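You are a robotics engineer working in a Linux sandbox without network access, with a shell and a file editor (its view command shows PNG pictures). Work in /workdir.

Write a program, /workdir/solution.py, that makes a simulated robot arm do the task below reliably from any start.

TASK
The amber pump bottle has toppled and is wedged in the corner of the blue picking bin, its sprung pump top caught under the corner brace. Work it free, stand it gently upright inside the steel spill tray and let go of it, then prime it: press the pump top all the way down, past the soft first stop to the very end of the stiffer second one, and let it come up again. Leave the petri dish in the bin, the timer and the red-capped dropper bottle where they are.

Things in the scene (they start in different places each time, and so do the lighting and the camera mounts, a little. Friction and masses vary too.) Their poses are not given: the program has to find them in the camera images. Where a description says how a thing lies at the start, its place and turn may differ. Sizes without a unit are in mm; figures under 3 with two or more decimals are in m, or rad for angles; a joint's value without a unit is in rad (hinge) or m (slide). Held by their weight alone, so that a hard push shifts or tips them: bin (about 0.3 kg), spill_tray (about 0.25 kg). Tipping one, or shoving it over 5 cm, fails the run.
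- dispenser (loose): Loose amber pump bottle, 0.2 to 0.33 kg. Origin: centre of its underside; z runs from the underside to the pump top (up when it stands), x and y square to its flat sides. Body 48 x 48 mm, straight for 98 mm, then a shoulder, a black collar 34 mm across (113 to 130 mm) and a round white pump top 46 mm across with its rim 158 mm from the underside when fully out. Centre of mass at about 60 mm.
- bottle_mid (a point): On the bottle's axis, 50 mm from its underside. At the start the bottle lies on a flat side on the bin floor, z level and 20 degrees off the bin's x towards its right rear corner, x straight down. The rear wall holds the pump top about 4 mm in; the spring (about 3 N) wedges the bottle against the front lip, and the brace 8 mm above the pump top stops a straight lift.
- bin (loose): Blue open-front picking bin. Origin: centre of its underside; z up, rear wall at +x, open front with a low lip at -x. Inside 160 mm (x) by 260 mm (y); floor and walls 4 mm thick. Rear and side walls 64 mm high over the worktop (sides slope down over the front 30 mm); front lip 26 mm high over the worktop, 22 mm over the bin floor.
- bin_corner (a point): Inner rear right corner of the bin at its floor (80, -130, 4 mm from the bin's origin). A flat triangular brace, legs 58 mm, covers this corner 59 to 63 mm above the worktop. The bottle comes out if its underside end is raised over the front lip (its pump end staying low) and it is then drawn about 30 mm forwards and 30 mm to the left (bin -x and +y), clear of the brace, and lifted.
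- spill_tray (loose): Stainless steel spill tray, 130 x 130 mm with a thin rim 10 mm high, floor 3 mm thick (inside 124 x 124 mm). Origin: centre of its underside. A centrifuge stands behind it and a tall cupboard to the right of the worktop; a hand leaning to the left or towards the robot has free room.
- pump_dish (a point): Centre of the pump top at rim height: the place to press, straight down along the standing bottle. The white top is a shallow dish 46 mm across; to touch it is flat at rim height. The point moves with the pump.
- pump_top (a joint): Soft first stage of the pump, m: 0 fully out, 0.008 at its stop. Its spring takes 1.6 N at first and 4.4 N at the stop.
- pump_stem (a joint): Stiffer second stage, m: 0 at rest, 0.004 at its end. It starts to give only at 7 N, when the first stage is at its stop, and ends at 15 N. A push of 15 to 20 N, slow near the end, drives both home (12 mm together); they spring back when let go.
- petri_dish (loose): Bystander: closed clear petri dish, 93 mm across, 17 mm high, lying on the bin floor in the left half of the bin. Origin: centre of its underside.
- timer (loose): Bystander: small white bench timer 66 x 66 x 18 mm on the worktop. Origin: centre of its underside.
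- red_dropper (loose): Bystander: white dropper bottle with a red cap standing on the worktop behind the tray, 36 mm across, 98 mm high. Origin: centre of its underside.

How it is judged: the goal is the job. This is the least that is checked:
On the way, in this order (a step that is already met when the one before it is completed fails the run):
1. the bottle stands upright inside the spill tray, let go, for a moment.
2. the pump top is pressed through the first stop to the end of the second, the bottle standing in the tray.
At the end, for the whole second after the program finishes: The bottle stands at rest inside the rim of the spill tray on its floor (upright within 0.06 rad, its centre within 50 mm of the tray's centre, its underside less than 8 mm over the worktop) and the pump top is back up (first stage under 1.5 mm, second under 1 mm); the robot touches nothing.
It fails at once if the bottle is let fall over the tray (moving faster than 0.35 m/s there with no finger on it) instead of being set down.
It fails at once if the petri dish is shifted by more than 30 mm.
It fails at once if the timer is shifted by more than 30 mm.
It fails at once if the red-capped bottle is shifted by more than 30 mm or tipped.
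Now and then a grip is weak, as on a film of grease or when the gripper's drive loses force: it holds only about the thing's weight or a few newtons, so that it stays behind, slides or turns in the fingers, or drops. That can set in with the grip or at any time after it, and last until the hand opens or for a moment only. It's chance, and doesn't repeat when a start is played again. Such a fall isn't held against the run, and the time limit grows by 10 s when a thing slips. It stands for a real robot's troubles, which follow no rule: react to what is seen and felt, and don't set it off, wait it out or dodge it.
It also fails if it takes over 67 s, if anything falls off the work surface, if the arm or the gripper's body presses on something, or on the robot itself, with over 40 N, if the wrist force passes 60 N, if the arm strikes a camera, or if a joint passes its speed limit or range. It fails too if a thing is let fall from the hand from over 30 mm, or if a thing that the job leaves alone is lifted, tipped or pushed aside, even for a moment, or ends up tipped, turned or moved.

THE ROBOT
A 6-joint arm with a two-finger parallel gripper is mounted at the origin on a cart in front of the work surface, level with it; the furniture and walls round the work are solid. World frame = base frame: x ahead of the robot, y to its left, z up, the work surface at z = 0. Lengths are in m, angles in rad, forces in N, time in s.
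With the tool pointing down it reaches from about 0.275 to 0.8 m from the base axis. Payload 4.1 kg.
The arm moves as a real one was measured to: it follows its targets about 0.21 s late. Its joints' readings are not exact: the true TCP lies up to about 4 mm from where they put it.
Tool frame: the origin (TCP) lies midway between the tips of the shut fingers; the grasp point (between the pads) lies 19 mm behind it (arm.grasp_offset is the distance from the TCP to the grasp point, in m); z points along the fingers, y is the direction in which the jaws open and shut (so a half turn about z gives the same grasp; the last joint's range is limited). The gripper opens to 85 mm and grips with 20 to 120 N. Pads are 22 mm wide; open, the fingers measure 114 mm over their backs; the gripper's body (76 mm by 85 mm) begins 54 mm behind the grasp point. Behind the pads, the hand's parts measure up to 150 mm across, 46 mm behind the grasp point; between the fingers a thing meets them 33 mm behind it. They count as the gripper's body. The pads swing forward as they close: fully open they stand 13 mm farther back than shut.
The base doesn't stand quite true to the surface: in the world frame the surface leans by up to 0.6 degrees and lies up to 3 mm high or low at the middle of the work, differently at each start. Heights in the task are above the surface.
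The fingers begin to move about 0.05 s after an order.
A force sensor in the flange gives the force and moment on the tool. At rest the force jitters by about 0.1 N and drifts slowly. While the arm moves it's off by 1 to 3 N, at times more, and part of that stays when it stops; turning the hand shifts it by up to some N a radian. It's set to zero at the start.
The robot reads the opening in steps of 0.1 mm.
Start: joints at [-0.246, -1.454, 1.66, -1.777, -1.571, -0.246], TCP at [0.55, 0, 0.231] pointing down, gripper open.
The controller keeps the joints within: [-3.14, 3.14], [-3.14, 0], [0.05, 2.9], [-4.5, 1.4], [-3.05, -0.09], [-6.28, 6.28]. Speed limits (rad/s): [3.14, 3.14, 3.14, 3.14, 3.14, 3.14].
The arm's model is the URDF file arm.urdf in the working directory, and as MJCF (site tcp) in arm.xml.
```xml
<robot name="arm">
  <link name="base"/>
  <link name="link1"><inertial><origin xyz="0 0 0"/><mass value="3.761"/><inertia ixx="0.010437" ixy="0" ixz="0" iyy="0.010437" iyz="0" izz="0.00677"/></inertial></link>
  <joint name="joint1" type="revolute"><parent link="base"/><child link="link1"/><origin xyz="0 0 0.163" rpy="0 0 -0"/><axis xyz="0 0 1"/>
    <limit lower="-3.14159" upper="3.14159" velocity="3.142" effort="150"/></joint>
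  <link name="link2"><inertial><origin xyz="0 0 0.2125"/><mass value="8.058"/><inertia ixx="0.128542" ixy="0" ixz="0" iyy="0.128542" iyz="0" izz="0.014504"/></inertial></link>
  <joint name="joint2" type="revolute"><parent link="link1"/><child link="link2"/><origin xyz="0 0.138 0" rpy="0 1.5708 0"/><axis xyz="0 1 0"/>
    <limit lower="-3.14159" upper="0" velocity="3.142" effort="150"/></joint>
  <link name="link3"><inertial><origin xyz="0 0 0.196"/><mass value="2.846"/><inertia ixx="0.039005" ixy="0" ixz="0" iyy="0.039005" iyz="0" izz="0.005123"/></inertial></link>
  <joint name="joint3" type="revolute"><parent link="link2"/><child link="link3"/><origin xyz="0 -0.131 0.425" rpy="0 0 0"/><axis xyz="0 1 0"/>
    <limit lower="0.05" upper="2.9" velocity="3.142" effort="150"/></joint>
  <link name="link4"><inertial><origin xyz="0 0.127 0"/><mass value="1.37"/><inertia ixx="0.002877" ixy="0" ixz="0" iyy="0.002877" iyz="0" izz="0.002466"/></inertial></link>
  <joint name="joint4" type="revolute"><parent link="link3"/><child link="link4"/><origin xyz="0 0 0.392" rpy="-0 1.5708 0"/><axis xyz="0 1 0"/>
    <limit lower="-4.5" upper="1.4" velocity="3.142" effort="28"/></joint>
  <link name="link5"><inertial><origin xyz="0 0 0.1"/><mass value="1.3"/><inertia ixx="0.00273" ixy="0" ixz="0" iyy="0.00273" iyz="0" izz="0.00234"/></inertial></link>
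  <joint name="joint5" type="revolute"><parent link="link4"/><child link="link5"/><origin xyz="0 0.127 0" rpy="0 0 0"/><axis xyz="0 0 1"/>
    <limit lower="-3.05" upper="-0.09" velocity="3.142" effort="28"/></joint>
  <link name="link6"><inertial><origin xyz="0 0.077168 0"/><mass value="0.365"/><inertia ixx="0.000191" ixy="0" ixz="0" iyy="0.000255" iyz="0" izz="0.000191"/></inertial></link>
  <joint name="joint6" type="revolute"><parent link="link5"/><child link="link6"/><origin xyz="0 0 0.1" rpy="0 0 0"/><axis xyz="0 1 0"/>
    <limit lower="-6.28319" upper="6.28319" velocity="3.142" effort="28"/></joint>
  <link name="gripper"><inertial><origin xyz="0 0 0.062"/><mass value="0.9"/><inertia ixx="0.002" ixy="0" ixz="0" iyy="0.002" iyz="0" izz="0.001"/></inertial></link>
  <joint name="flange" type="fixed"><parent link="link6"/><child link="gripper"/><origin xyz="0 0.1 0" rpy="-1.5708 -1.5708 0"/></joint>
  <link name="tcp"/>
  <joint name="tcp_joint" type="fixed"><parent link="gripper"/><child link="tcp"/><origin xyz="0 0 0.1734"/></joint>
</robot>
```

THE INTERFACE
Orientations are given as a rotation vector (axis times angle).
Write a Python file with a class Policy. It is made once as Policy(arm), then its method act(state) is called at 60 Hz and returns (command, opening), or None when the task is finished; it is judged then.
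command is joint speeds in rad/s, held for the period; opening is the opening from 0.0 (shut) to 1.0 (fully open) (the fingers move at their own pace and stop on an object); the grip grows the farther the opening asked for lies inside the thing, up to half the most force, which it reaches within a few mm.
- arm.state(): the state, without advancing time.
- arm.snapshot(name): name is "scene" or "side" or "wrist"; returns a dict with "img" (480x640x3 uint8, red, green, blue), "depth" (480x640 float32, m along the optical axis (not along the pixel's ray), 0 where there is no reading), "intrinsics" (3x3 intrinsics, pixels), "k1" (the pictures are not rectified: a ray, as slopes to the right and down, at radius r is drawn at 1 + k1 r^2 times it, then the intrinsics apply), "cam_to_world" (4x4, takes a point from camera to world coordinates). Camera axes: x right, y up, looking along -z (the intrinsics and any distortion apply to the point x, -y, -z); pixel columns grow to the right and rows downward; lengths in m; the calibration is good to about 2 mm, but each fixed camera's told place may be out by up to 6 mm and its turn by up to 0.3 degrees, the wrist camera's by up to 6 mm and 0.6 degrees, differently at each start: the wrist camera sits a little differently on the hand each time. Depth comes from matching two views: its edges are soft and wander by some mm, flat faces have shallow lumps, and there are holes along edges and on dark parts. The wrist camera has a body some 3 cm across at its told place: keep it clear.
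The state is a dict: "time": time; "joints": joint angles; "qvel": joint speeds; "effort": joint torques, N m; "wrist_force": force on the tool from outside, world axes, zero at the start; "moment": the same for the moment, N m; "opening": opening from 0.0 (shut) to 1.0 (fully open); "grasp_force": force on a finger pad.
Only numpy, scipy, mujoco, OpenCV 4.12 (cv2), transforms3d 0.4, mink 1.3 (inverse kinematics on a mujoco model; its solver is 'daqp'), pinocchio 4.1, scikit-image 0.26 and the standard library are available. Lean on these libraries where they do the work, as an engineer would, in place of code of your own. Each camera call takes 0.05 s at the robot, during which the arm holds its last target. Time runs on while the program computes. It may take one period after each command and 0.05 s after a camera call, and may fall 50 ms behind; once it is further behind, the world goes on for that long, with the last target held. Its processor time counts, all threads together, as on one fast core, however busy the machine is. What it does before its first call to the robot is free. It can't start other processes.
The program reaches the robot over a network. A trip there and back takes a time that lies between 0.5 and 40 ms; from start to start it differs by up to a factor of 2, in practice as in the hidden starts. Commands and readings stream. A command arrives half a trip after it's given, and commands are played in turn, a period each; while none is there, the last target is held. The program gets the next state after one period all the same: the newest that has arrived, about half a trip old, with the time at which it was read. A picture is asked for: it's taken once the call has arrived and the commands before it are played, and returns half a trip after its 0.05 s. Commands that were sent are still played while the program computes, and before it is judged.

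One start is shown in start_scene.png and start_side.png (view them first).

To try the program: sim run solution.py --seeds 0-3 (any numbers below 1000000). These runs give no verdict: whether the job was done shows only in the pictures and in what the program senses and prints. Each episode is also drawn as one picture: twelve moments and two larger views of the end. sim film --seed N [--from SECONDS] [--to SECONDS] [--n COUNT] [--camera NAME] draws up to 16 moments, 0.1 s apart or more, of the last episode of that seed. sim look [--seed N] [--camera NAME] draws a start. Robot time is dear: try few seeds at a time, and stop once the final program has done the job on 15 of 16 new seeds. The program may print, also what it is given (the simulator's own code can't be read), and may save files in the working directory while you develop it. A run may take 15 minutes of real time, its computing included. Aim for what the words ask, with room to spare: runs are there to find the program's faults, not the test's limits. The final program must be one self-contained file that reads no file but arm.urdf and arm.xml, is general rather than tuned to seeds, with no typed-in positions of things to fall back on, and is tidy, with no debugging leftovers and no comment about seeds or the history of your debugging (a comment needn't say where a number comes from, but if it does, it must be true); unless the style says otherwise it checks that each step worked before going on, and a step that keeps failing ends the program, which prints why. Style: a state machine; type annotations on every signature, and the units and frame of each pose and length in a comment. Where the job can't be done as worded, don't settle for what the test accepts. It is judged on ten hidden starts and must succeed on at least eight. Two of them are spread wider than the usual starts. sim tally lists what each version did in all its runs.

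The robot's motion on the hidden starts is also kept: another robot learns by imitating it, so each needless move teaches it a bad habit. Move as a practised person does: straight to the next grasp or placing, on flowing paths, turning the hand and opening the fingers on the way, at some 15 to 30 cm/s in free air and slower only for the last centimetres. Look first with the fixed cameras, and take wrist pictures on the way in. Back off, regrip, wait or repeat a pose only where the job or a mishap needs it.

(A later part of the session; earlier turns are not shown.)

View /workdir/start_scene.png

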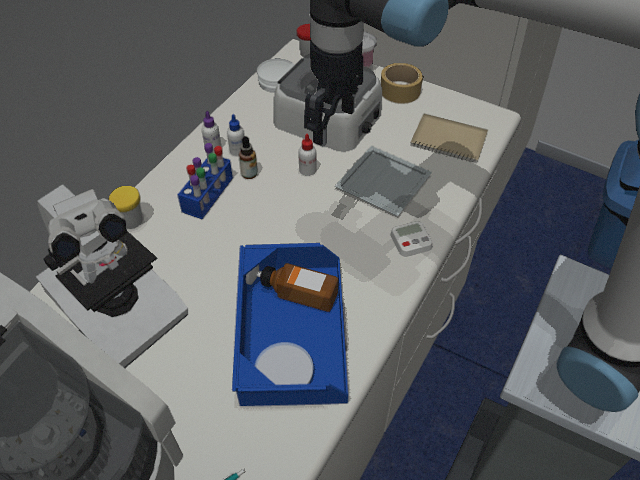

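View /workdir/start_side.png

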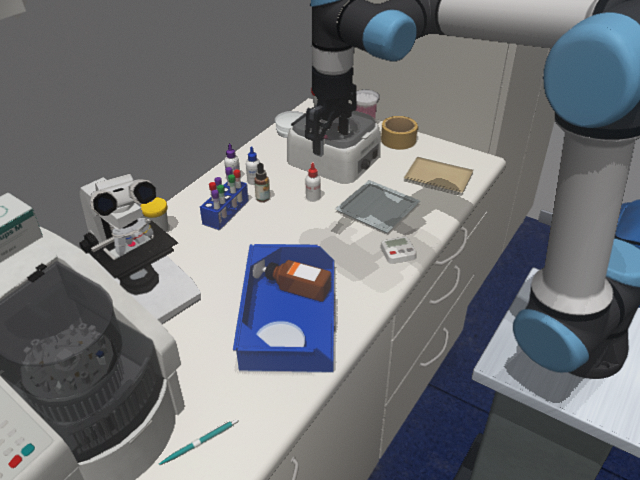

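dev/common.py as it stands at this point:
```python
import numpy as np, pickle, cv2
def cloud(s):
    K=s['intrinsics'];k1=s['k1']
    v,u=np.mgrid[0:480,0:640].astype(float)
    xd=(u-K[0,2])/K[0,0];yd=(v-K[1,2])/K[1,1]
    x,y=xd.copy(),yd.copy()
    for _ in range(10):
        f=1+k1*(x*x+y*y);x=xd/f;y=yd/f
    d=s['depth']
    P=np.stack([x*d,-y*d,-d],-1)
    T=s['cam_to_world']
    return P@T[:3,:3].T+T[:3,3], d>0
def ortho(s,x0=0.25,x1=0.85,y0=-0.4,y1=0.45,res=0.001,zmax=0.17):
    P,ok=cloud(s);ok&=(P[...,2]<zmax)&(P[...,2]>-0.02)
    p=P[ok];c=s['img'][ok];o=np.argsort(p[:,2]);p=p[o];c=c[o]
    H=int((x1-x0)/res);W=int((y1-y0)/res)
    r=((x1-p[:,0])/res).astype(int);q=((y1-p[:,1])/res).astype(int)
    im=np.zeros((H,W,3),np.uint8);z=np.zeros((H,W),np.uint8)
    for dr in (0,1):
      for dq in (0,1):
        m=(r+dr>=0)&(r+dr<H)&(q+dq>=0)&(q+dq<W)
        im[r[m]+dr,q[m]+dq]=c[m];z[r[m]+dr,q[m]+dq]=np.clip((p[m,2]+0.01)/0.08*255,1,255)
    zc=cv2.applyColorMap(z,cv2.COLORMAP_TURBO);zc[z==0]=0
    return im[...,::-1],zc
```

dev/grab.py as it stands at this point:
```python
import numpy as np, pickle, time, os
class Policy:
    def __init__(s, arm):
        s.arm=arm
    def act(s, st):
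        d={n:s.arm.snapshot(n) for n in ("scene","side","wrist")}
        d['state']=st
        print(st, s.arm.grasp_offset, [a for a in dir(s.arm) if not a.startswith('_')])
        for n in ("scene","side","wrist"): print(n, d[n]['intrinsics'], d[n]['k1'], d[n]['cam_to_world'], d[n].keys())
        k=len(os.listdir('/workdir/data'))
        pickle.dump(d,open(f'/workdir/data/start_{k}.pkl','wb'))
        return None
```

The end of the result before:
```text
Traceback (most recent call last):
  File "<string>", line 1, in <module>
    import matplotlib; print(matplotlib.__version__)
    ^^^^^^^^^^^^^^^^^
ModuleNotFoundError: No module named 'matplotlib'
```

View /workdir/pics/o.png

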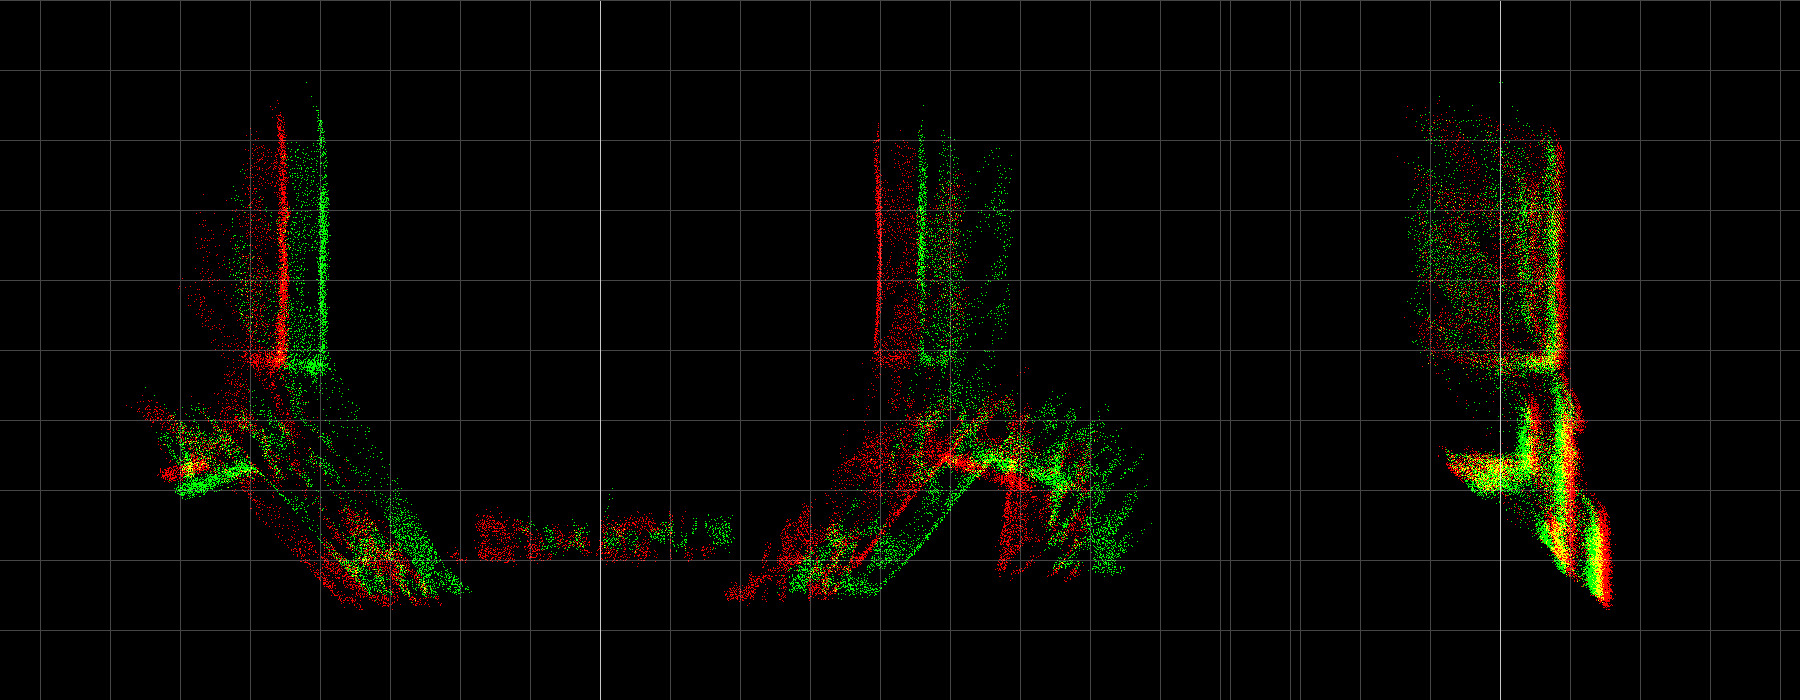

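```bash
cd /workdir; cat > dev/v5.py <<'E'
from common import *
s=pickle.load(open('data/start_1.pkl','rb'))['wrist']
s0=pickle.load(open('data/start_1.pkl','rb'))['scene']
s2=pickle.load(open('data/start_0.pkl','rb'))['scene']
g=lambda im:(np.clip((im[...,::-1]/255.)**0.7*255,0,255)).astype(np.uint8)
a=cv2.resize(g(s['img'][20:340,0:420]),None,fx=3,fy=3,interpolation=cv2.INTER_CUBIC)
b=cv2.resize(g(s0['img'][160:330,240:410]),(480,480),interpolation=cv2.INTER_CUBIC)
c=cv2.resize(g(s2['img'][195:405,200:410]),(480,480),interpolation=cv2.INTER_CUBIC)
cv2.imwrite('pics/o.png',np.hstack([a,np.vstack([b,c])]))
for p in [(200,300),(140,300),(260,300),(170,277),(240,331),(200,230),(130,160),(120,312),(330,170)]: print(p,s['img'][p])
E
python dev/v5.py
```

View /workdir/pics/o.png

```text
(200, 300) [200 196 186]
(140, 300) [82 51 43]
(260, 300) [108  63  39]
(170, 277) [46 34 41]
(240, 331) [ 54  72 126]
(200, 230) [ 40  79 166]
(130, 160) [ 41  78 163]
(120, 312) [32 33 44]
(330, 170) [107 106  99]
```

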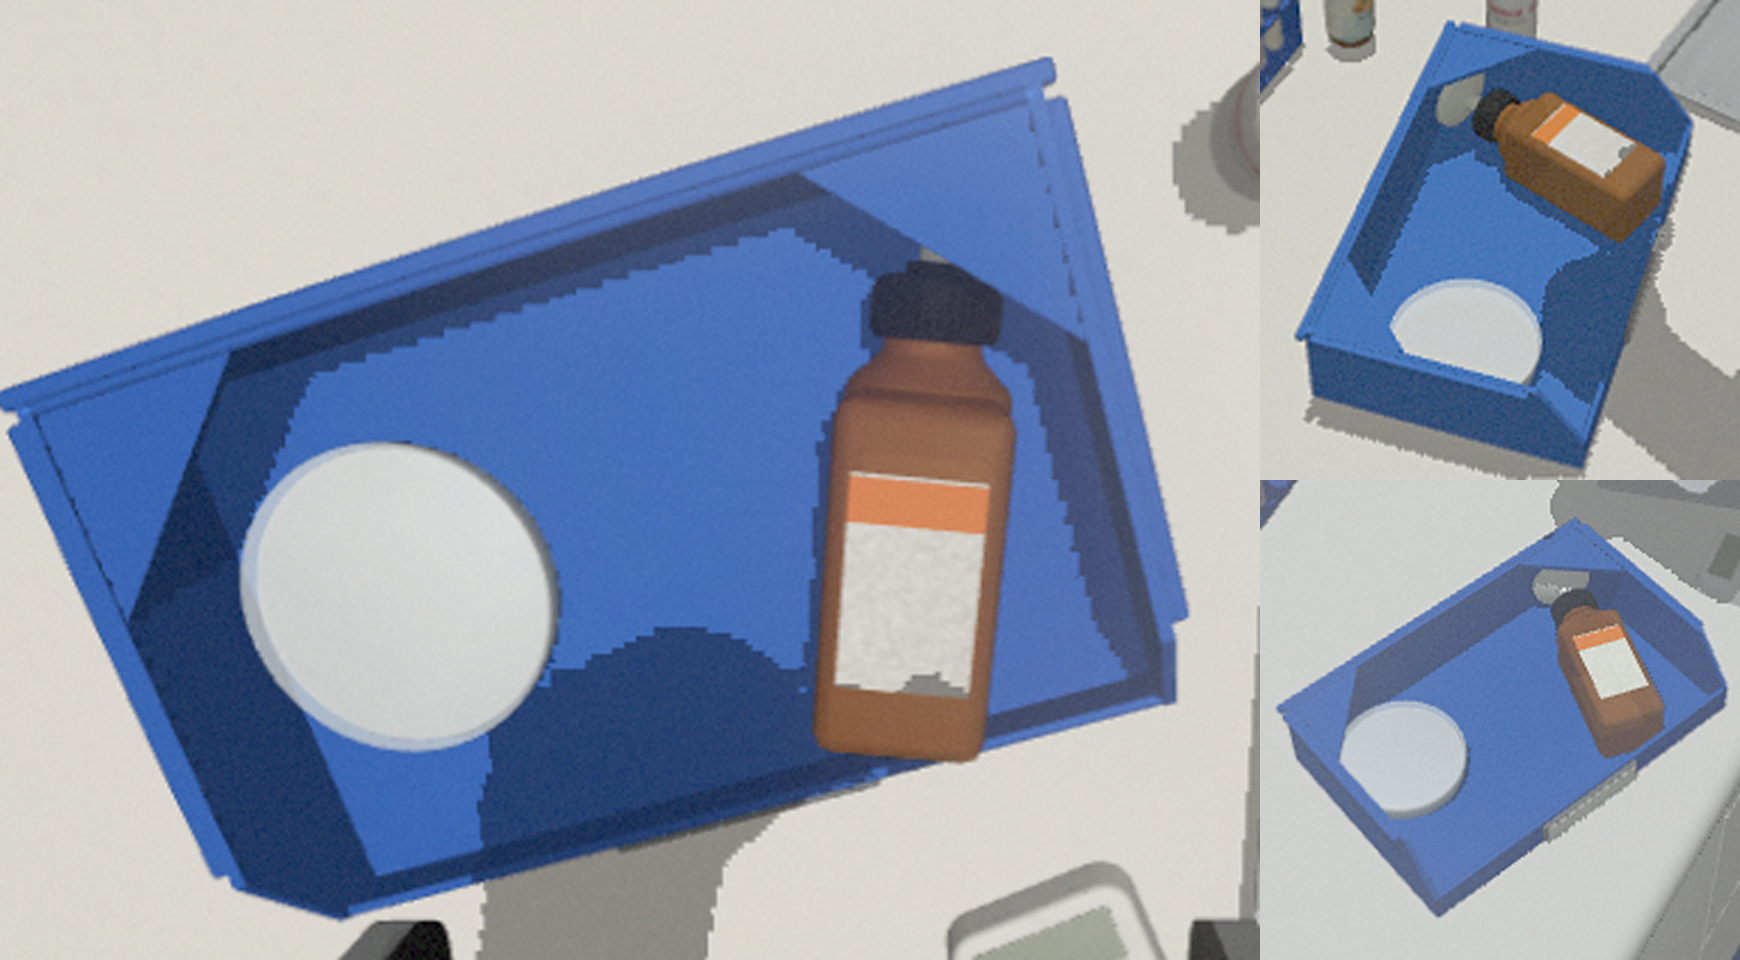

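```bash
cd /workdir; mkdir -p src; cat > src/a_head.py <<'E'
"""Free the wedged pump bottle, stand it in the spill tray and prime it.

Units are m, rad, N and s throughout. "World" is the robot's base frame. A *pose* is a 4x4
matrix. The *hand frame* has the tool's axes and its origin at the grasp point. A *hand
vector* is the hand frame in the world as (x, y, z, heading, pitch, roll); with all three
angles zero the fingers point down and the wrist camera is on the +x side.
"""
from __future__ import annotations

import itertools
from collections.abc import Callable, Generator, Iterator
from dataclasses import dataclass
from enum import Enum, auto
from typing import Any

import cv2
import mink
import mujoco
import numpy as np
from scipy import ndimage
from scipy.optimize import least_squares
from scipy.spatial.transform import Rotation

cv2.setNumThreads(1)

Array = np.ndarray
PERIOD = 1 / 60  # s

# Bottle, m, in its own frame (origin at the centre of the underside, z towards the pump).
BODY_HALF = 0.024
BODY_LENGTH = 0.098
BODY_ROUNDING = 0.004
NECK_RADIUS = 0.015
COLLAR_RADIUS = 0.017
COLLAR_SPAN = (0.113, 0.130)
PUMP_RADIUS = 0.023
BOTTLE_LENGTH = 0.158

# Bin, m, in its own frame (origin at the centre of the underside, rear wall at +x).
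BIN_HALF_X, BIN_HALF_Y = 0.080, 0.130  # inside
BIN_WALL = 0.004
BIN_FLANGE = 0.004  # outward rim along the top of the rear and side walls
BIN_HEIGHT = 0.064
BIN_LIP = 0.026
BIN_SLOPE = 0.030  # length of the side walls' sloping front
BRACE_LEG = 0.058
BRACE_SPAN = (0.059, 0.063)

# Tray, m, in its own frame.
TRAY_RIM = 0.067  # centre to the crest of the rim as the cameras see it
TRAY_FLOOR = 0.003

# Gripper, m, in the hand frame with the fingers fully open.
JAW_SPAN = 0.085
PAD_HALF_WIDTH = 0.011
PAD_ROOT_Z = -0.032

# The part of the worktop that is mapped: world (x, y) of two corners and the cell size, m.
MAP_LOW, MAP_HIGH, MAP_CELL = np.array([0.28, -0.48]), np.array([0.92, 0.52]), 0.004

HAND_DOWN = np.diag([1.0, -1.0, -1.0])  # hand axes in the world when all three angles are zero
UP = np.array([0.0, 0.0, 1.0])


# ------------------------------------------------------------------------------- geometry

def make_pose(position: Any = (0, 0, 0), rotvec: Any = (0, 0, 0)) -> Array:
    """Pose from a position (m) and a rotation vector (rad), both in the parent frame."""
    pose = np.eye(4)
    pose[:3, :3] = cv2.Rodrigues(np.asarray(rotvec, float))[0]
    pose[:3, 3] = position
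    return pose


def transform(pose: Array, points: Any) -> Array:
    """Take points (m) from the pose's own frame to its parent frame."""
    return np.asarray(points) @ pose[:3, :3].T + pose[:3, 3]


def to_local(pose: Array, points: Any) -> Array:
    """Take points (m) from the pose's parent frame to its own frame."""
    return (np.asarray(points) - pose[:3, 3]) @ pose[:3, :3]


def hand_pose(vector: Array) -> Array:
    """World pose of the hand frame for a hand vector."""
    pose = make_pose(vector[:3])
    pose[:3, :3] = Rotation.from_euler("ZYX", vector[3:]).as_matrix() @ HAND_DOWN
    return pose


def hand_vector(pose: Array, near_heading: float) -> Array:
    """Hand vector for a world pose of the hand frame, its heading unwrapped to the one given."""
    angles = Rotation.from_matrix(pose[:3, :3] @ HAND_DOWN).as_euler("ZYX")
    angles[0] = near_heading + (angles[0] - near_heading + np.pi) % (2 * np.pi) - np.pi
    return np.r_[pose[:3, 3], angles]


def shift(offset: Any) -> Array:
    """Change of a hand vector that only moves the hand by a world offset (m)."""
    return np.r_[offset, 0.0, 0.0, 0.0]


def tilt_of(pose: Array) -> float:
    """Angle (rad) between a world pose's z axis and the vertical."""
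    return float(np.arccos(np.clip(pose[2, 2], -1, 1)))


def bottle_distance(points: Array) -> Array:
    """Signed distance (m) from the bottle's surface of points (m) in the bottle's frame."""
    z, radius = points[:, 2], np.hypot(points[:, 0], points[:, 1])

    def solid(*excess: Array) -> Array:
        stacked = np.array(excess)
        return np.linalg.norm(np.maximum(stacked, 0), axis=0) + np.minimum(stacked.max(0), 0)

    def between(low: float, high: float) -> Array:
        return np.maximum(low - z, z - high)

    side = np.abs(points[:, :2].T) - BODY_HALF + BODY_ROUNDING
    body = solid(*side, between(0, BODY_LENGTH) + BODY_ROUNDING) - BODY_ROUNDING
    shoulder = solid((radius - BODY_HALF + z - BODY_LENGTH) / np.sqrt(2), between(BODY_LENGTH, COLLAR_SPAN[0]))
    neck = solid(radius - NECK_RADIUS, between(BODY_LENGTH, COLLAR_SPAN[0]))
    collar = solid(radius - COLLAR_RADIUS, between(*COLLAR_SPAN))
    return np.min([body, shoulder, neck, collar], axis=0)


def ring(radius: float, z: float, count: int = 12) -> Array:
    """Points (m) on a circle about the z axis."""
    angle = np.arange(count) * 2 * np.pi / count
    return np.c_[radius * np.cos(angle), radius * np.sin(angle), np.full(count, z)]


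def amber_corners() -> Array:
    """Points (m, bottle frame) whose convex hull is the bottle's amber part."""
    inner = BODY_HALF - BODY_ROUNDING
    ball = np.array([v for v in itertools.product((-1, 0, 1), repeat=3) if any(v)], float)
    ball *= BODY_ROUNDING / np.linalg.norm(ball, axis=1, keepdims=True)
    corners = itertools.product((-inner, inner), (-inner, inner), (BODY_ROUNDING, BODY_LENGTH - BODY_ROUNDING))
    return np.vstack([corner + ball for corner in corners] + [ring(NECK_RADIUS, COLLAR_SPAN[0])])


def bin_corners() -> Array:
    """Points (m, bin frame) whose convex hull is the bin."""
    x, y = BIN_HALF_X + BIN_WALL, BIN_HALF_Y + BIN_WALL
    half = np.array([[x, y, 0], [-x, y, 0], [-x, y, BIN_LIP], [x + BIN_FLANGE, y + BIN_FLANGE, BIN_HEIGHT],
                     [BIN_SLOPE - x, y + BIN_FLANGE, BIN_HEIGHT]])
    return np.vstack([half, half * [1, -1, 1]])


AMBER_CORNERS, BIN_CORNERS = amber_corners(), bin_corners()

E
cat > src/b_vision.py <<'E'

# ----------------------------------------------------------------------------- perception

class View:
    """One picture at half resolution, with its colour classes and its points in the world."""

    def __init__(self, shot: dict[str, Any], cam_to_world: Array) -> None:
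        intrinsics = shot["intrinsics"]
        rows, columns = np.mgrid[0:480:2, 0:640:2].astype(np.float32)
        drawn_x = (columns - float(intrinsics[0, 2])) / float(intrinsics[0, 0])
        drawn_y = (rows - float(intrinsics[1, 2])) / float(intrinsics[1, 1])
        drawn_r2, scale = drawn_x ** 2 + drawn_y ** 2, np.float32(1)
        for _ in range(4):
            scale = 1 / (1 + float(shot["k1"]) * drawn_r2 * scale ** 2)
        self.slopes = np.dstack([drawn_x * scale, drawn_y * scale])  # each ray, right and down
        self.pixel = 2 / float(intrinsics[0, 0])  # rad
        self.pose = cam_to_world @ np.diag([1.0, -1.0, -1.0, 1.0])  # world; looks along its +z
        self.depth = np.ascontiguousarray(shot["depth"][::2, ::2])  # m
        local = np.dstack([self.slopes * self.depth[..., None], self.depth])
        self.points = cv2.transform(local, self.pose[:3])  # m, world
        spread = cv2.morphologyEx(np.where(self.depth > 0, self.depth, ndimage.maximum_filter(self.depth, 3)),
                                  cv2.MORPH_GRADIENT, np.ones((3, 3), np.uint8))
        self.solid = (self.depth > 0) & (spread < 0.002 + 8 * self.pixel * self.depth)  # off the soft edges
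        smooth = cv2.GaussianBlur(shot["img"], (3, 3), 0)[::2, ::2]
        hue, saturation, value = cv2.split(cv2.cvtColor(smooth, cv2.COLOR_RGB2HSV))
        self.amber = (hue >= 3) & (hue <= 15) & (saturation > 70) & (value > 22)
        self.blue = (hue >= 100) & (hue <= 122) & (saturation > 90) & (value > 28)
        self.dark = (value < 60) & ~self.amber & ~self.blue

    def project(self, points: Array) -> Array:
        """Ray slopes of world points (m)."""
        local = to_local(self.pose, points)
        return local[:, :2] / np.maximum(local[:, 2:], 0.01)

    def pixels_near(self, point: Array, radius: float) -> Array:
        """Mask of the pixels whose rays pass within a radius (m) of a world point (m)."""
        reach = radius / to_local(self.pose, point)[2]
        return np.linalg.norm(self.slopes - self.project(point[None])[0], axis=2) < reach


@dataclass
class Sighting:
    """What one picture shows of one thing."""
    view: View
    outline: Array  # ray slopes along its silhouette
    surface: Array  # points on it, m, world
    distance: float  # from the camera, m


def grow(mask: Array, size: int) -> Array:
    """Dilate a mask with a square of the given size in pixels."""
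    return cv2.dilate(mask.astype(np.uint8), np.ones((size, size), np.uint8)) > 0


def thin_out(rows: Array, count: int) -> Array:
    """At most the given number of evenly spread rows."""
    return rows[np.linspace(0, len(rows) - 1, min(count, len(rows))).astype(int)]


def blobs(mask: Array, least: int) -> list[Array]:
    """The connected parts of a mask that have at least the given number of pixels."""
    count, labels, stats, _ = cv2.connectedComponentsWithStats(mask.astype(np.uint8))
    return [labels == i for i in range(1, count) if stats[i, cv2.CC_STAT_AREA] >= least]


def sight(view: View, mask: Array) -> Sighting | None:
    """Silhouette and surface of the convex thing that a colour mask belongs to."""
    if (mask & view.solid).sum() < 25:
        return None
    hull = np.zeros(mask.shape, np.uint8)
    cv2.fillConvexPoly(hull, cv2.convexHull(cv2.findNonZero(mask.astype(np.uint8))), 1)
    inside = hull > 0
    distance = float(np.median(view.depth[mask & view.solid]))
    # An edge against black, or against something nearer, may be another thing's silhouette.
    nearest_own = cv2.erode(np.where(mask & view.solid, view.depth, 9).astype(np.float32), np.ones((11, 11)))
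    in_front = ~inside & view.solid & (nearest_own < 9) & (view.depth < nearest_own - 0.004)
    edge = mask & grow(~inside, 3) & ~grow(view.dark | in_front, 5)
    edge[:2], edge[-2:], edge[:, :2], edge[:, -2:] = False, False, False, False
    face = ~grow(~inside, 3) & view.solid & ~view.dark & (mask | ~view.blue)
    if edge.sum() < 10 or face.sum() < 10:
        return None
    return Sighting(view, thin_out(view.slopes[edge], 120), thin_out(view.points[face], 200).astype(float), distance)


def outline_errors(seen: Sighting, corners: Array) -> Array:
    """How far (m) the seen silhouette lies outside that of the hull of world points (m)."""
    hull = cv2.convexHull(seen.view.project(corners).astype(np.float32), returnPoints=False)[:, 0]
    polygon = seen.view.project(corners[hull])
    edges = np.roll(polygon, -1, axis=0) - polygon
    normals = edges[:, ::-1] * [1, -1] / np.maximum(np.linalg.norm(edges, axis=1, keepdims=True), 1e-9)
    outside = (seen.outline @ normals.T - (normals * polygon).sum(1)).max(1)
    return (outside + seen.view.pixel / 2) * seen.distance


def fit_pose(guess: Array, errors: Callable[[Array], Array], stiffness: Array, noise: float) -> tuple[Array, float]:
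    """Refine a world pose so that its errors (m) vanish; also returns the share that do.

    The stiffness ties the pose to the guess, along and about the guess's own axes; the noise
    (m) is the size of error still taken for a match.
    """
    def residuals(step: Array) -> Array:
        error = errors(guess @ make_pose(step[:3], step[3:])) / noise
        return np.r_[error / (1 + error ** 2) ** 0.3, stiffness * step]

    best = least_squares(residuals, np.zeros(6), x_scale=[0.01] * 3 + [0.15] * 3, max_nfev=14, ftol=2e-3).x
    pose = guess @ make_pose(best[:3], best[3:])
    return pose, float(np.mean(np.abs(errors(pose)) < 2 * noise))


def fit_bottle(sightings: list[Sighting], guess: Array, noise: float) -> tuple[Array, float]:
    """World pose of the bottle, and the share of the data that it explains."""
    surface = np.vstack([seen.surface for seen in sightings])
    centre = make_pose((0, 0, BODY_LENGTH / 2))
    to_underside = np.linalg.inv(centre)

    def errors(middle: Array) -> Array:
        pose = middle @ to_underside
        corners = transform(pose, AMBER_CORNERS)
        return np.concatenate([bottle_distance(to_local(pose, surface))]
                              + [outline_errors(seen, corners) for seen in sightings])

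    middle, share = fit_pose(guess @ centre, errors, np.array([30, 30, 30, 3, 3, 5]), noise)
    return middle @ to_underside, share


def fit_bin(sightings: list[Sighting], guess: Array, noise: float) -> tuple[Array, float]:
    """World pose of the bin, kept level and at the guess's height, and the share explained."""
    def errors(pose: Array) -> Array:
        return np.concatenate([outline_errors(seen, transform(pose, BIN_CORNERS)) for seen in sightings])

    return fit_pose(guess, errors, np.array([60, 60, 1e4, 1e3, 1e3, 5]), noise)


def over_worktop(view: View) -> Array:
    """Mask of the pixels that show something on the mapped part of the worktop."""
    x, y, z = cv2.split(view.points)
    return ((view.depth > 0) & (x > MAP_LOW[0]) & (x < MAP_HIGH[0]) & (y > MAP_LOW[1]) & (y < MAP_HIGH[1])
            & (z > -0.02) & (z < 0.19))


def largest_patch(view: View, colour: Array) -> Sighting | None:
    """The largest thing of a colour on the worktop."""
    usable = over_worktop(view)
    parts = blobs(grow(colour & grow(usable, 3), 3), 40)
    if not parts:
        return None
    return sight(view, colour & max(parts, key=lambda part: np.sum(view.depth[part & usable & colour] ** 2)))


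def track_bottle(view: View, guess: Array) -> Array | None:
    """World pose of the bottle from a wrist picture and a rough world pose, if it shows."""
    mask = np.zeros_like(view.amber)
    for part in blobs(view.amber, 30):
        points = thin_out(view.points[part & view.solid], 60)
        if len(points) and np.median(bottle_distance(to_local(guess, points))) < 0.03:
            mask |= part
    seen = sight(view, mask)
    if seen is None:
        return None
    pose, _ = fit_bottle([seen], guess, 0.004)
    pose, share = fit_bottle([seen], pose, 0.001)
    return pose if share > 0.7 else None


def track_bin(view: View, guess: Array) -> Array:
    """World pose of the bin from a wrist picture; the rough world pose if it shows poorly."""
    local = cv2.transform(view.points, np.linalg.inv(guess)[:3])
    near = (np.abs(local - [0, 0, 0.03]) < [BIN_HALF_X + 0.03, BIN_HALF_Y + 0.03, 0.05]).all(2) & (view.depth > 0)
    parts = blobs(view.blue & grow(near, 5), 200)
    seen = sight(view, np.any(parts, axis=0)) if parts else None
    if seen is None:
        return guess
    pose, share = fit_bin([seen], guess, 0.0015)
    return pose if share > 0.5 else guess


def find_bottle(views: list[View]) -> Array | None:
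    """World pose of the bottle, lying or standing anywhere, from the fixed cameras."""
    sightings = [seen for view in views if (seen := largest_patch(view, view.amber))]
    sightings = [seen for seen in sightings if np.ptp(seen.surface, axis=0).max() > 0.05]
    if not sightings:
        return None
    surface = np.vstack([seen.surface for seen in sightings])
    middle = np.median(surface, axis=0)
    middle += 0.015 * sightings[0].view.pose[:3, 2]
    along = np.linalg.eigh(np.cov(surface[:, :2].T))[1][:, 1]
    heading = np.arctan2(along[1], along[0])
    lying, to_underside = make_pose(rotvec=(0, np.pi / 2, 0)), make_pose((0, 0, -BODY_LENGTH / 2))
    guesses = [make_pose(middle, (0, 0, heading + turn)) @ lying @ to_underside for turn in (0, np.pi)]
    guesses += [make_pose(middle, (0, 0, turn)) @ to_underside for turn in (0, np.pi / 4)]

    def merit(fit: tuple[Array, float]) -> float:
        collar = transform(fit[0], (0, 0, np.mean(COLLAR_SPAN)))
        spots = [(view, view.pixels_near(collar, 0.01)) for view in views]
        return fit[1] + 0.3 * np.mean([view.dark[spot].mean() if spot.any() else 0 for view, spot in spots])

    pose, share = max((fit_bottle(sightings, guess, 0.004) for guess in guesses), key=merit)
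    return pose if share > 0.6 else None


def find_bin(views: list[View], plane: Array) -> Array | None:
    """World pose of the bin from the fixed cameras, its open front towards the robot."""
    sightings = [seen for view in views if (seen := largest_patch(view, view.blue))]
    if not sightings:
        return None
    centre, size, degrees = cv2.minAreaRect(sightings[0].surface[:, :2].astype(np.float32))
    heading = np.radians(degrees) + (np.pi / 2 if size[0] > size[1] else 0)
    heading = (heading + np.pi / 2) % np.pi - np.pi / 2
    pose, share = fit_bin(sightings, make_pose((*centre, worktop_height(plane, centre)), (0, 0, heading)), 0.004)
    return pose if share > 0.5 else None


def fit_worktop(view: View) -> Array:
    """The worktop as (a, b, c) of z = a x + b y + c, m, world."""
    points = thin_out(view.points[over_worktop(view) & view.solid & ~view.blue], 3000).astype(float)
    terms = np.c_[points[:, :2], np.ones(len(points))]
    plane = np.array([0, 0, np.median(points[points[:, 2] < 0.02, 2])])
    for band in (0.008, 0.004, 0.002, 0.0015):
        near = np.abs(terms @ plane - points[:, 2]) < band
        plane = np.linalg.lstsq(terms[near], points[near, 2], rcond=None)[0]
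    return plane


def worktop_height(plane: Array, xy: Any) -> float:
    """World z (m) of the worktop at a world (x, y)."""
    return float(plane @ [xy[0], xy[1], 1])


def height_map(view: View) -> Array:
    """Height (m) over the worktop of what a picture shows in each map cell; NaN where unseen."""
    plane = fit_worktop(view)
    points = view.points[over_worktop(view) & view.solid]
    cells = ((points[:, :2] - MAP_LOW) / MAP_CELL).astype(int)
    heights = np.full(np.round((MAP_HIGH - MAP_LOW) / MAP_CELL).astype(int) + 1, -1.0, np.float32)
    np.maximum.at(heights, tuple(cells.T), (points[:, 2] - points[:, :2] @ plane[:2] - plane[2]).astype(np.float32))
    heights = np.where(heights > -1, heights, cv2.morphologyEx(heights, cv2.MORPH_CLOSE, np.ones((3, 3))))
    return np.where(heights > -1, heights, np.nan)


def find_tray(maps: list[Array], plane: Array) -> Array | None:
    """World pose of the tray, found as a low square ridge in height maps (the best one first)."""
    ridge = np.full(maps[0].shape, np.nan, np.float32)
    for heights in maps:
        low = np.where(heights < 0.014, heights, 1).astype(np.float32)
        crest = low - cv2.morphologyEx(low, cv2.MORPH_OPEN, np.ones((7, 7)))
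        crest = np.where(grow(heights >= 0.014, 3), 0, np.clip(crest, 0, 0.005))
        ridge = np.where(np.isnan(ridge) & ~np.isnan(heights), crest, ridge)
    ridge = np.nan_to_num(ridge).astype(np.float32)
    x, y = np.mgrid[-28:29, -28:29] * MAP_CELL
    best = (0.0, np.zeros(2), 0.0)
    for heading in np.radians(np.arange(0, 90, 4)):
        cos, sin = np.cos(heading), np.sin(heading)
        reach = np.maximum(np.abs(cos * x + sin * y), np.abs(cos * y - sin * x))
        rim, floor = np.exp(-((reach - TRAY_RIM) / MAP_CELL) ** 2), reach < TRAY_RIM - 0.015
        kernel = (rim / rim.sum() - floor / floor.sum()).astype(np.float32)
        score = cv2.filter2D(ridge, -1, kernel, borderType=cv2.BORDER_CONSTANT)
        cell = np.unravel_index(score.argmax(), score.shape)
        if score[cell] > best[0]:
            best = (score[cell], MAP_LOW + (np.array(cell) + 0.5) * MAP_CELL, heading)
    contrast, centre, heading = best
    return make_pose((*centre, worktop_height(plane, centre)), (0, 0, heading)) if contrast > 0.0008 else None


def wrist_camera_error(view: View, hand: Array) -> Array:
    """Shift (m, hand frame) of the wrist camera that puts the open pads where they must be."""
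    points = to_local(hand, view.points[view.solid & (view.depth < 0.17)])
    pads = points[(points[:, 2] > PAD_ROOT_Z + 0.008) & (points[:, 2] < -0.004)]

    def densest(values: Array) -> float:
        ordered = np.sort(values)
        ends = np.searchsorted(ordered, ordered + 0.001)
        start = int(np.argmax(ends - np.arange(len(ordered))))
        return float(ordered[start:ends[start]].mean())

    y = np.mean([densest(pads[side * pads[:, 1] > 0, 1]) for side in (-1, 1)])
    gap = np.abs(points[:, 1] - y) - JAW_SPAN / 2
    edges = pads[np.abs(np.abs(pads[:, 1] - y) - JAW_SPAN / 2 - 0.004) < 0.002]
    x = densest(edges[:, 0])
    roots = points[(gap > 0) & (gap < 0.005) & (np.abs(points[:, 0] - x + 0.003) < 0.002)
                   & (np.abs(points[:, 2] - PAD_ROOT_Z) < 0.009)]
    z = densest(roots[:, 2]) if len(roots) > 5 else PAD_ROOT_Z
    return np.clip([PAD_HALF_WIDTH - x, -y, PAD_ROOT_Z - z], -0.008, 0.008)

E
cat > dev/grab.py <<'E'
import numpy as np, pickle, time, os
class Policy:
    def __init__(s, arm):
        s.arm=arm
    def act(s, st):
        d={n:s.arm.snapshot(n) for n in ("scene","side","wrist")}
        d['state']=st
        k=len([f for f in os.listdir('/workdir/data') if f.startswith('start')])
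        pickle.dump(d,open(f'/workdir/data/start_{k}.pkl','wb'))
        return None
E
for s in 4 5 6 11 12 16; do sim run dev/grab.py --seeds $s | head -1; done
cat > dev/t1.py <<'E'
import sys,time,pickle,glob
exec(open('src/a_head.py').read()+open('src/b_vision.py').read())
np.set_printoptions(precision=4,suppress=True,linewidth=200)
def draw(im,s,T,pts,col):
    p=to_local(T@np.diag([1,-1,-1,1.]),pts);u=p[:,:2]/p[:,2:];u*=1+s['k1']*(u*u).sum(1,keepdims=True)
    u=u*s['intrinsics'][0,0]+s['intrinsics'][:2,2]
    for q in u: cv2.circle(im,(int(round(q[0])),int(round(q[1]))),1,col,-1)
out=[]
hand=hand_pose(np.array([.55,0,.2313+.0187,0,0,0]))
for f in sorted(glob.glob('data/start_*')):
    d=pickle.load(open(f,'rb'));t=[time.time()]
    V=[View(d[n],d[n]['cam_to_world']) for n in ('scene','side','wrist')];t+=[time.time()]
    e=wrist_camera_error(V[2],hand);T=make_pose(hand[:3,:3]@e)@d['wrist']['cam_to_world'];W=View(d['wrist'],T)
    pl=fit_worktop(W);t+=[time.time()]
    b=find_bottle(V[:2]);t+=[time.time()];B=find_bin(V[:2],pl);t+=[time.time()]
    b2=track_bottle(W,b);t+=[time.time()];B2=track_bin(W,B);t+=[time.time()]
    maps=[height_map(v) for v in (W,V[0],V[1])];tr=find_tray(maps,pl);t+=[time.time()]
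    tf=find_tray(maps[1:],pl)
    print(f,'err',e,'pl',pl,worktop_height(pl,(.55,0)),(np.diff(t)*1000).round())
    print('  bottle',b[:3,3],b[:3,2],'bin',B[:3,3],B2[:3,3],'tray',tr[:3,3],None if tf is None else tf[:3,3])
    if b2 is not None:
        r=np.linalg.inv(B2)@b2;print('  wrist ',b2[:3,3],b2[:3,2],'in bin',r[:3,3],np.degrees(np.arctan2(r[1,2],r[0,2])),r[2,:3])
    im=d['wrist']['img'][...,::-1].copy()
    if b2 is not None: draw(im,d['wrist'],T,transform(b2,AMBER_CORNERS),(0,255,0))
    draw(im,d['wrist'],T,transform(B2,BIN_CORNERS),(0,255,255))
    draw(im,d['wrist'],T,transform(tr,[[a*.067,c*.067,.01] for a in np.linspace(-1,1,9) for c in np.linspace(-1,1,9) if max(abs(a),abs(c))==1]),(0,0,255))
    out.append(im)
out+=[out[0]*0]
cv2.imwrite('pics/o.png',np.vstack([np.hstack(out[i*3:i*3+3]) for i in range(3)]))
E
OMP_NUM_THREADS=1 python dev/t1.py
```

View /workdir/pics/o.png

```text
seed 4: ran (1.51 s)
seed 5: ran (1.55 s)
seed 6: ran (1.52 s)
seed 11: ran (1.51 s)
seed 12: ran (1.52 s)
seed 16: ran (1.52 s)
data/start_0.pkl err [ 0.0036 -0.0032  0.0013] pl [-0.0065  0.0119  0.0032] -0.0003487319546059153 [14.  7. 89.  8. 12.  8. 51.]
  bottle [0.41   0.1315 0.0312] [ 0.7352 -0.6775 -0.0235] bin [0.493  0.1591 0.0019] [0.4942 0.1564 0.0019] tray [ 0.51   -0.178  -0.0022] [ 0.506  -0.178  -0.0022]
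  wrist  [0.4105 0.1334 0.0304] [ 0.7489 -0.6625 -0.0143] in bin [-0.0711 -0.0497  0.0285] -21.950151632755613 [-0.9999 -0.0026 -0.0142]
data/start_1.pkl err [0.0025 0.0027 0.0006] pl [-0.0151 -0.0001  0.0075] -0.0007923974144602632 [12.  6. 86.  9. 13. 10. 51.]
  bottle [0.5064 0.0032 0.0251] [ 0.9923 -0.1207 -0.026 ] bin [ 0.562   0.0712 -0.001 ] [ 0.5585  0.0711 -0.0011] tray [ 0.502 -0.182 -0.   ] [ 0.426  -0.058   0.0011]
  wrist  [0.504  0.0007 0.0278] [ 0.9971 -0.0738 -0.0181] in bin [-0.0713 -0.0532  0.0288] -19.75812429261238 [-0.9998 -0.0069 -0.018 ]
data/start_2.pkl err [-0.0007 -0.0012 -0.0052] pl [-0.013  -0.0015  0.0086] 0.0014456546303528318 [11.  6. 72.  8.  1.  8. 50.]
  bottle [0.4397 0.1556 0.0336] [ 0.769  -0.6391 -0.0123] bin [0.5236 0.1841 0.0015] [0.5196 0.1848 0.0015] tray [ 0.526 -0.154  0.002] [ 0.822   0.066  -0.0022]
data/start_3.pkl err [-0.0038 -0.0026 -0.0037] pl [-0.003   0.0059 -0.0029] -0.004508342834999832 [11.  6. 89.  8. 12. 10. 53.]
  bottle [0.4575 0.1829 0.0295] [ 0.947  -0.3208 -0.0175] bin [ 0.5286  0.2368 -0.003 ] [ 0.5224  0.2364 -0.003 ] tray [ 0.63   -0.078  -0.0052] [ 0.638  -0.078  -0.0052]
  wrist  [0.4543 0.1806 0.0253] [ 0.9577 -0.2876 -0.0097] in bin [-0.0724 -0.0503  0.0283] -21.230487844322624 [-0.9999  0.0105 -0.0092]
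data/start_4.pkl err [ 0.0005 -0.0029  0.0033] pl [-0.0125  0.0028  0.0058] -0.0010544316375341919 [11.  6. 72.  9. 16.  9. 52.]
  bottle [0.4534 0.0735 0.0364] [ 0.9972 -0.0572 -0.048 ] bin [ 0.5089  0.1434 -0.0001] [ 0.4998  0.1469 -0.0001] tray [ 0.634  -0.082  -0.0023] [ 0.614   0.022  -0.0018]
  wrist  [0.443  0.0761 0.0289] [ 0.9933 -0.1141 -0.0156] in bin [-0.0726 -0.0545  0.029 ] -20.950802232257008 [-0.9997  0.0171 -0.015 ]
data/start_5.pkl err [ 0.0049 -0.0025 -0.0026] pl [-0.0019 -0.0135 -0.0036] -0.004643314093221347 [11.  6. 84.  8. 12.  8. 49.]
  bottle [0.4577 0.1785 0.027 ] [ 0.5444 -0.8386 -0.0188] bin [ 0.5409  0.1793 -0.007 ] [ 0.5376  0.1791 -0.0071] tray [ 0.426  -0.17   -0.0021] [ 0.426  -0.17   -0.0021]
  wrist  [0.4478 0.1721 0.0216] [ 0.602  -0.7985  0.0045] in bin [-0.0715 -0.0548  0.0287] -19.99118669116695 [-0.9999 -0.0095  0.0041]
data/start_6.pkl err [-0.0018 -0.0007  0.0032] pl [ 0.0012 -0.0021 -0.0019] -0.0011841276555633077 [12.  6. 85.  7. 16.  8. 54.]
  bottle [0.4213 0.1855 0.0265] [ 0.9531 -0.3022 -0.0137] bin [ 0.4877  0.2421 -0.0018] [ 0.4835  0.2445 -0.0018] tray [ 0.526  -0.186  -0.0008] [ 0.434  -0.066  -0.0012]
  wrist  [0.4162 0.1828 0.0275] [ 0.9659 -0.2587 -0.0142] in bin [-0.0725 -0.0554  0.0293] -20.136724555304426 [-0.9999  0.0061 -0.0142]
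data/start_7.pkl err [0.0034 0.0001 0.0026] pl [-0.0089 -0.0092  0.0056] 0.0007694897672344408 [ 12.   7. 104.   8.  11.   9.  49.]
  bottle [0.5004 0.0046 0.0277] [ 0.6702 -0.7415  0.0314] bin [0.5851 0.0236 0.0002] [0.5817 0.0183 0.0002] tray [ 0.418  -0.194   0.0037] [ 0.422  -0.194   0.0037]
  wrist  [0.4949 0.0015 0.0293] [ 0.7011 -0.7131 -0.0007] in bin [-0.0713 -0.0524  0.029 ] -20.147982654739042 [-0.9995 -0.0319 -0.0006]
```

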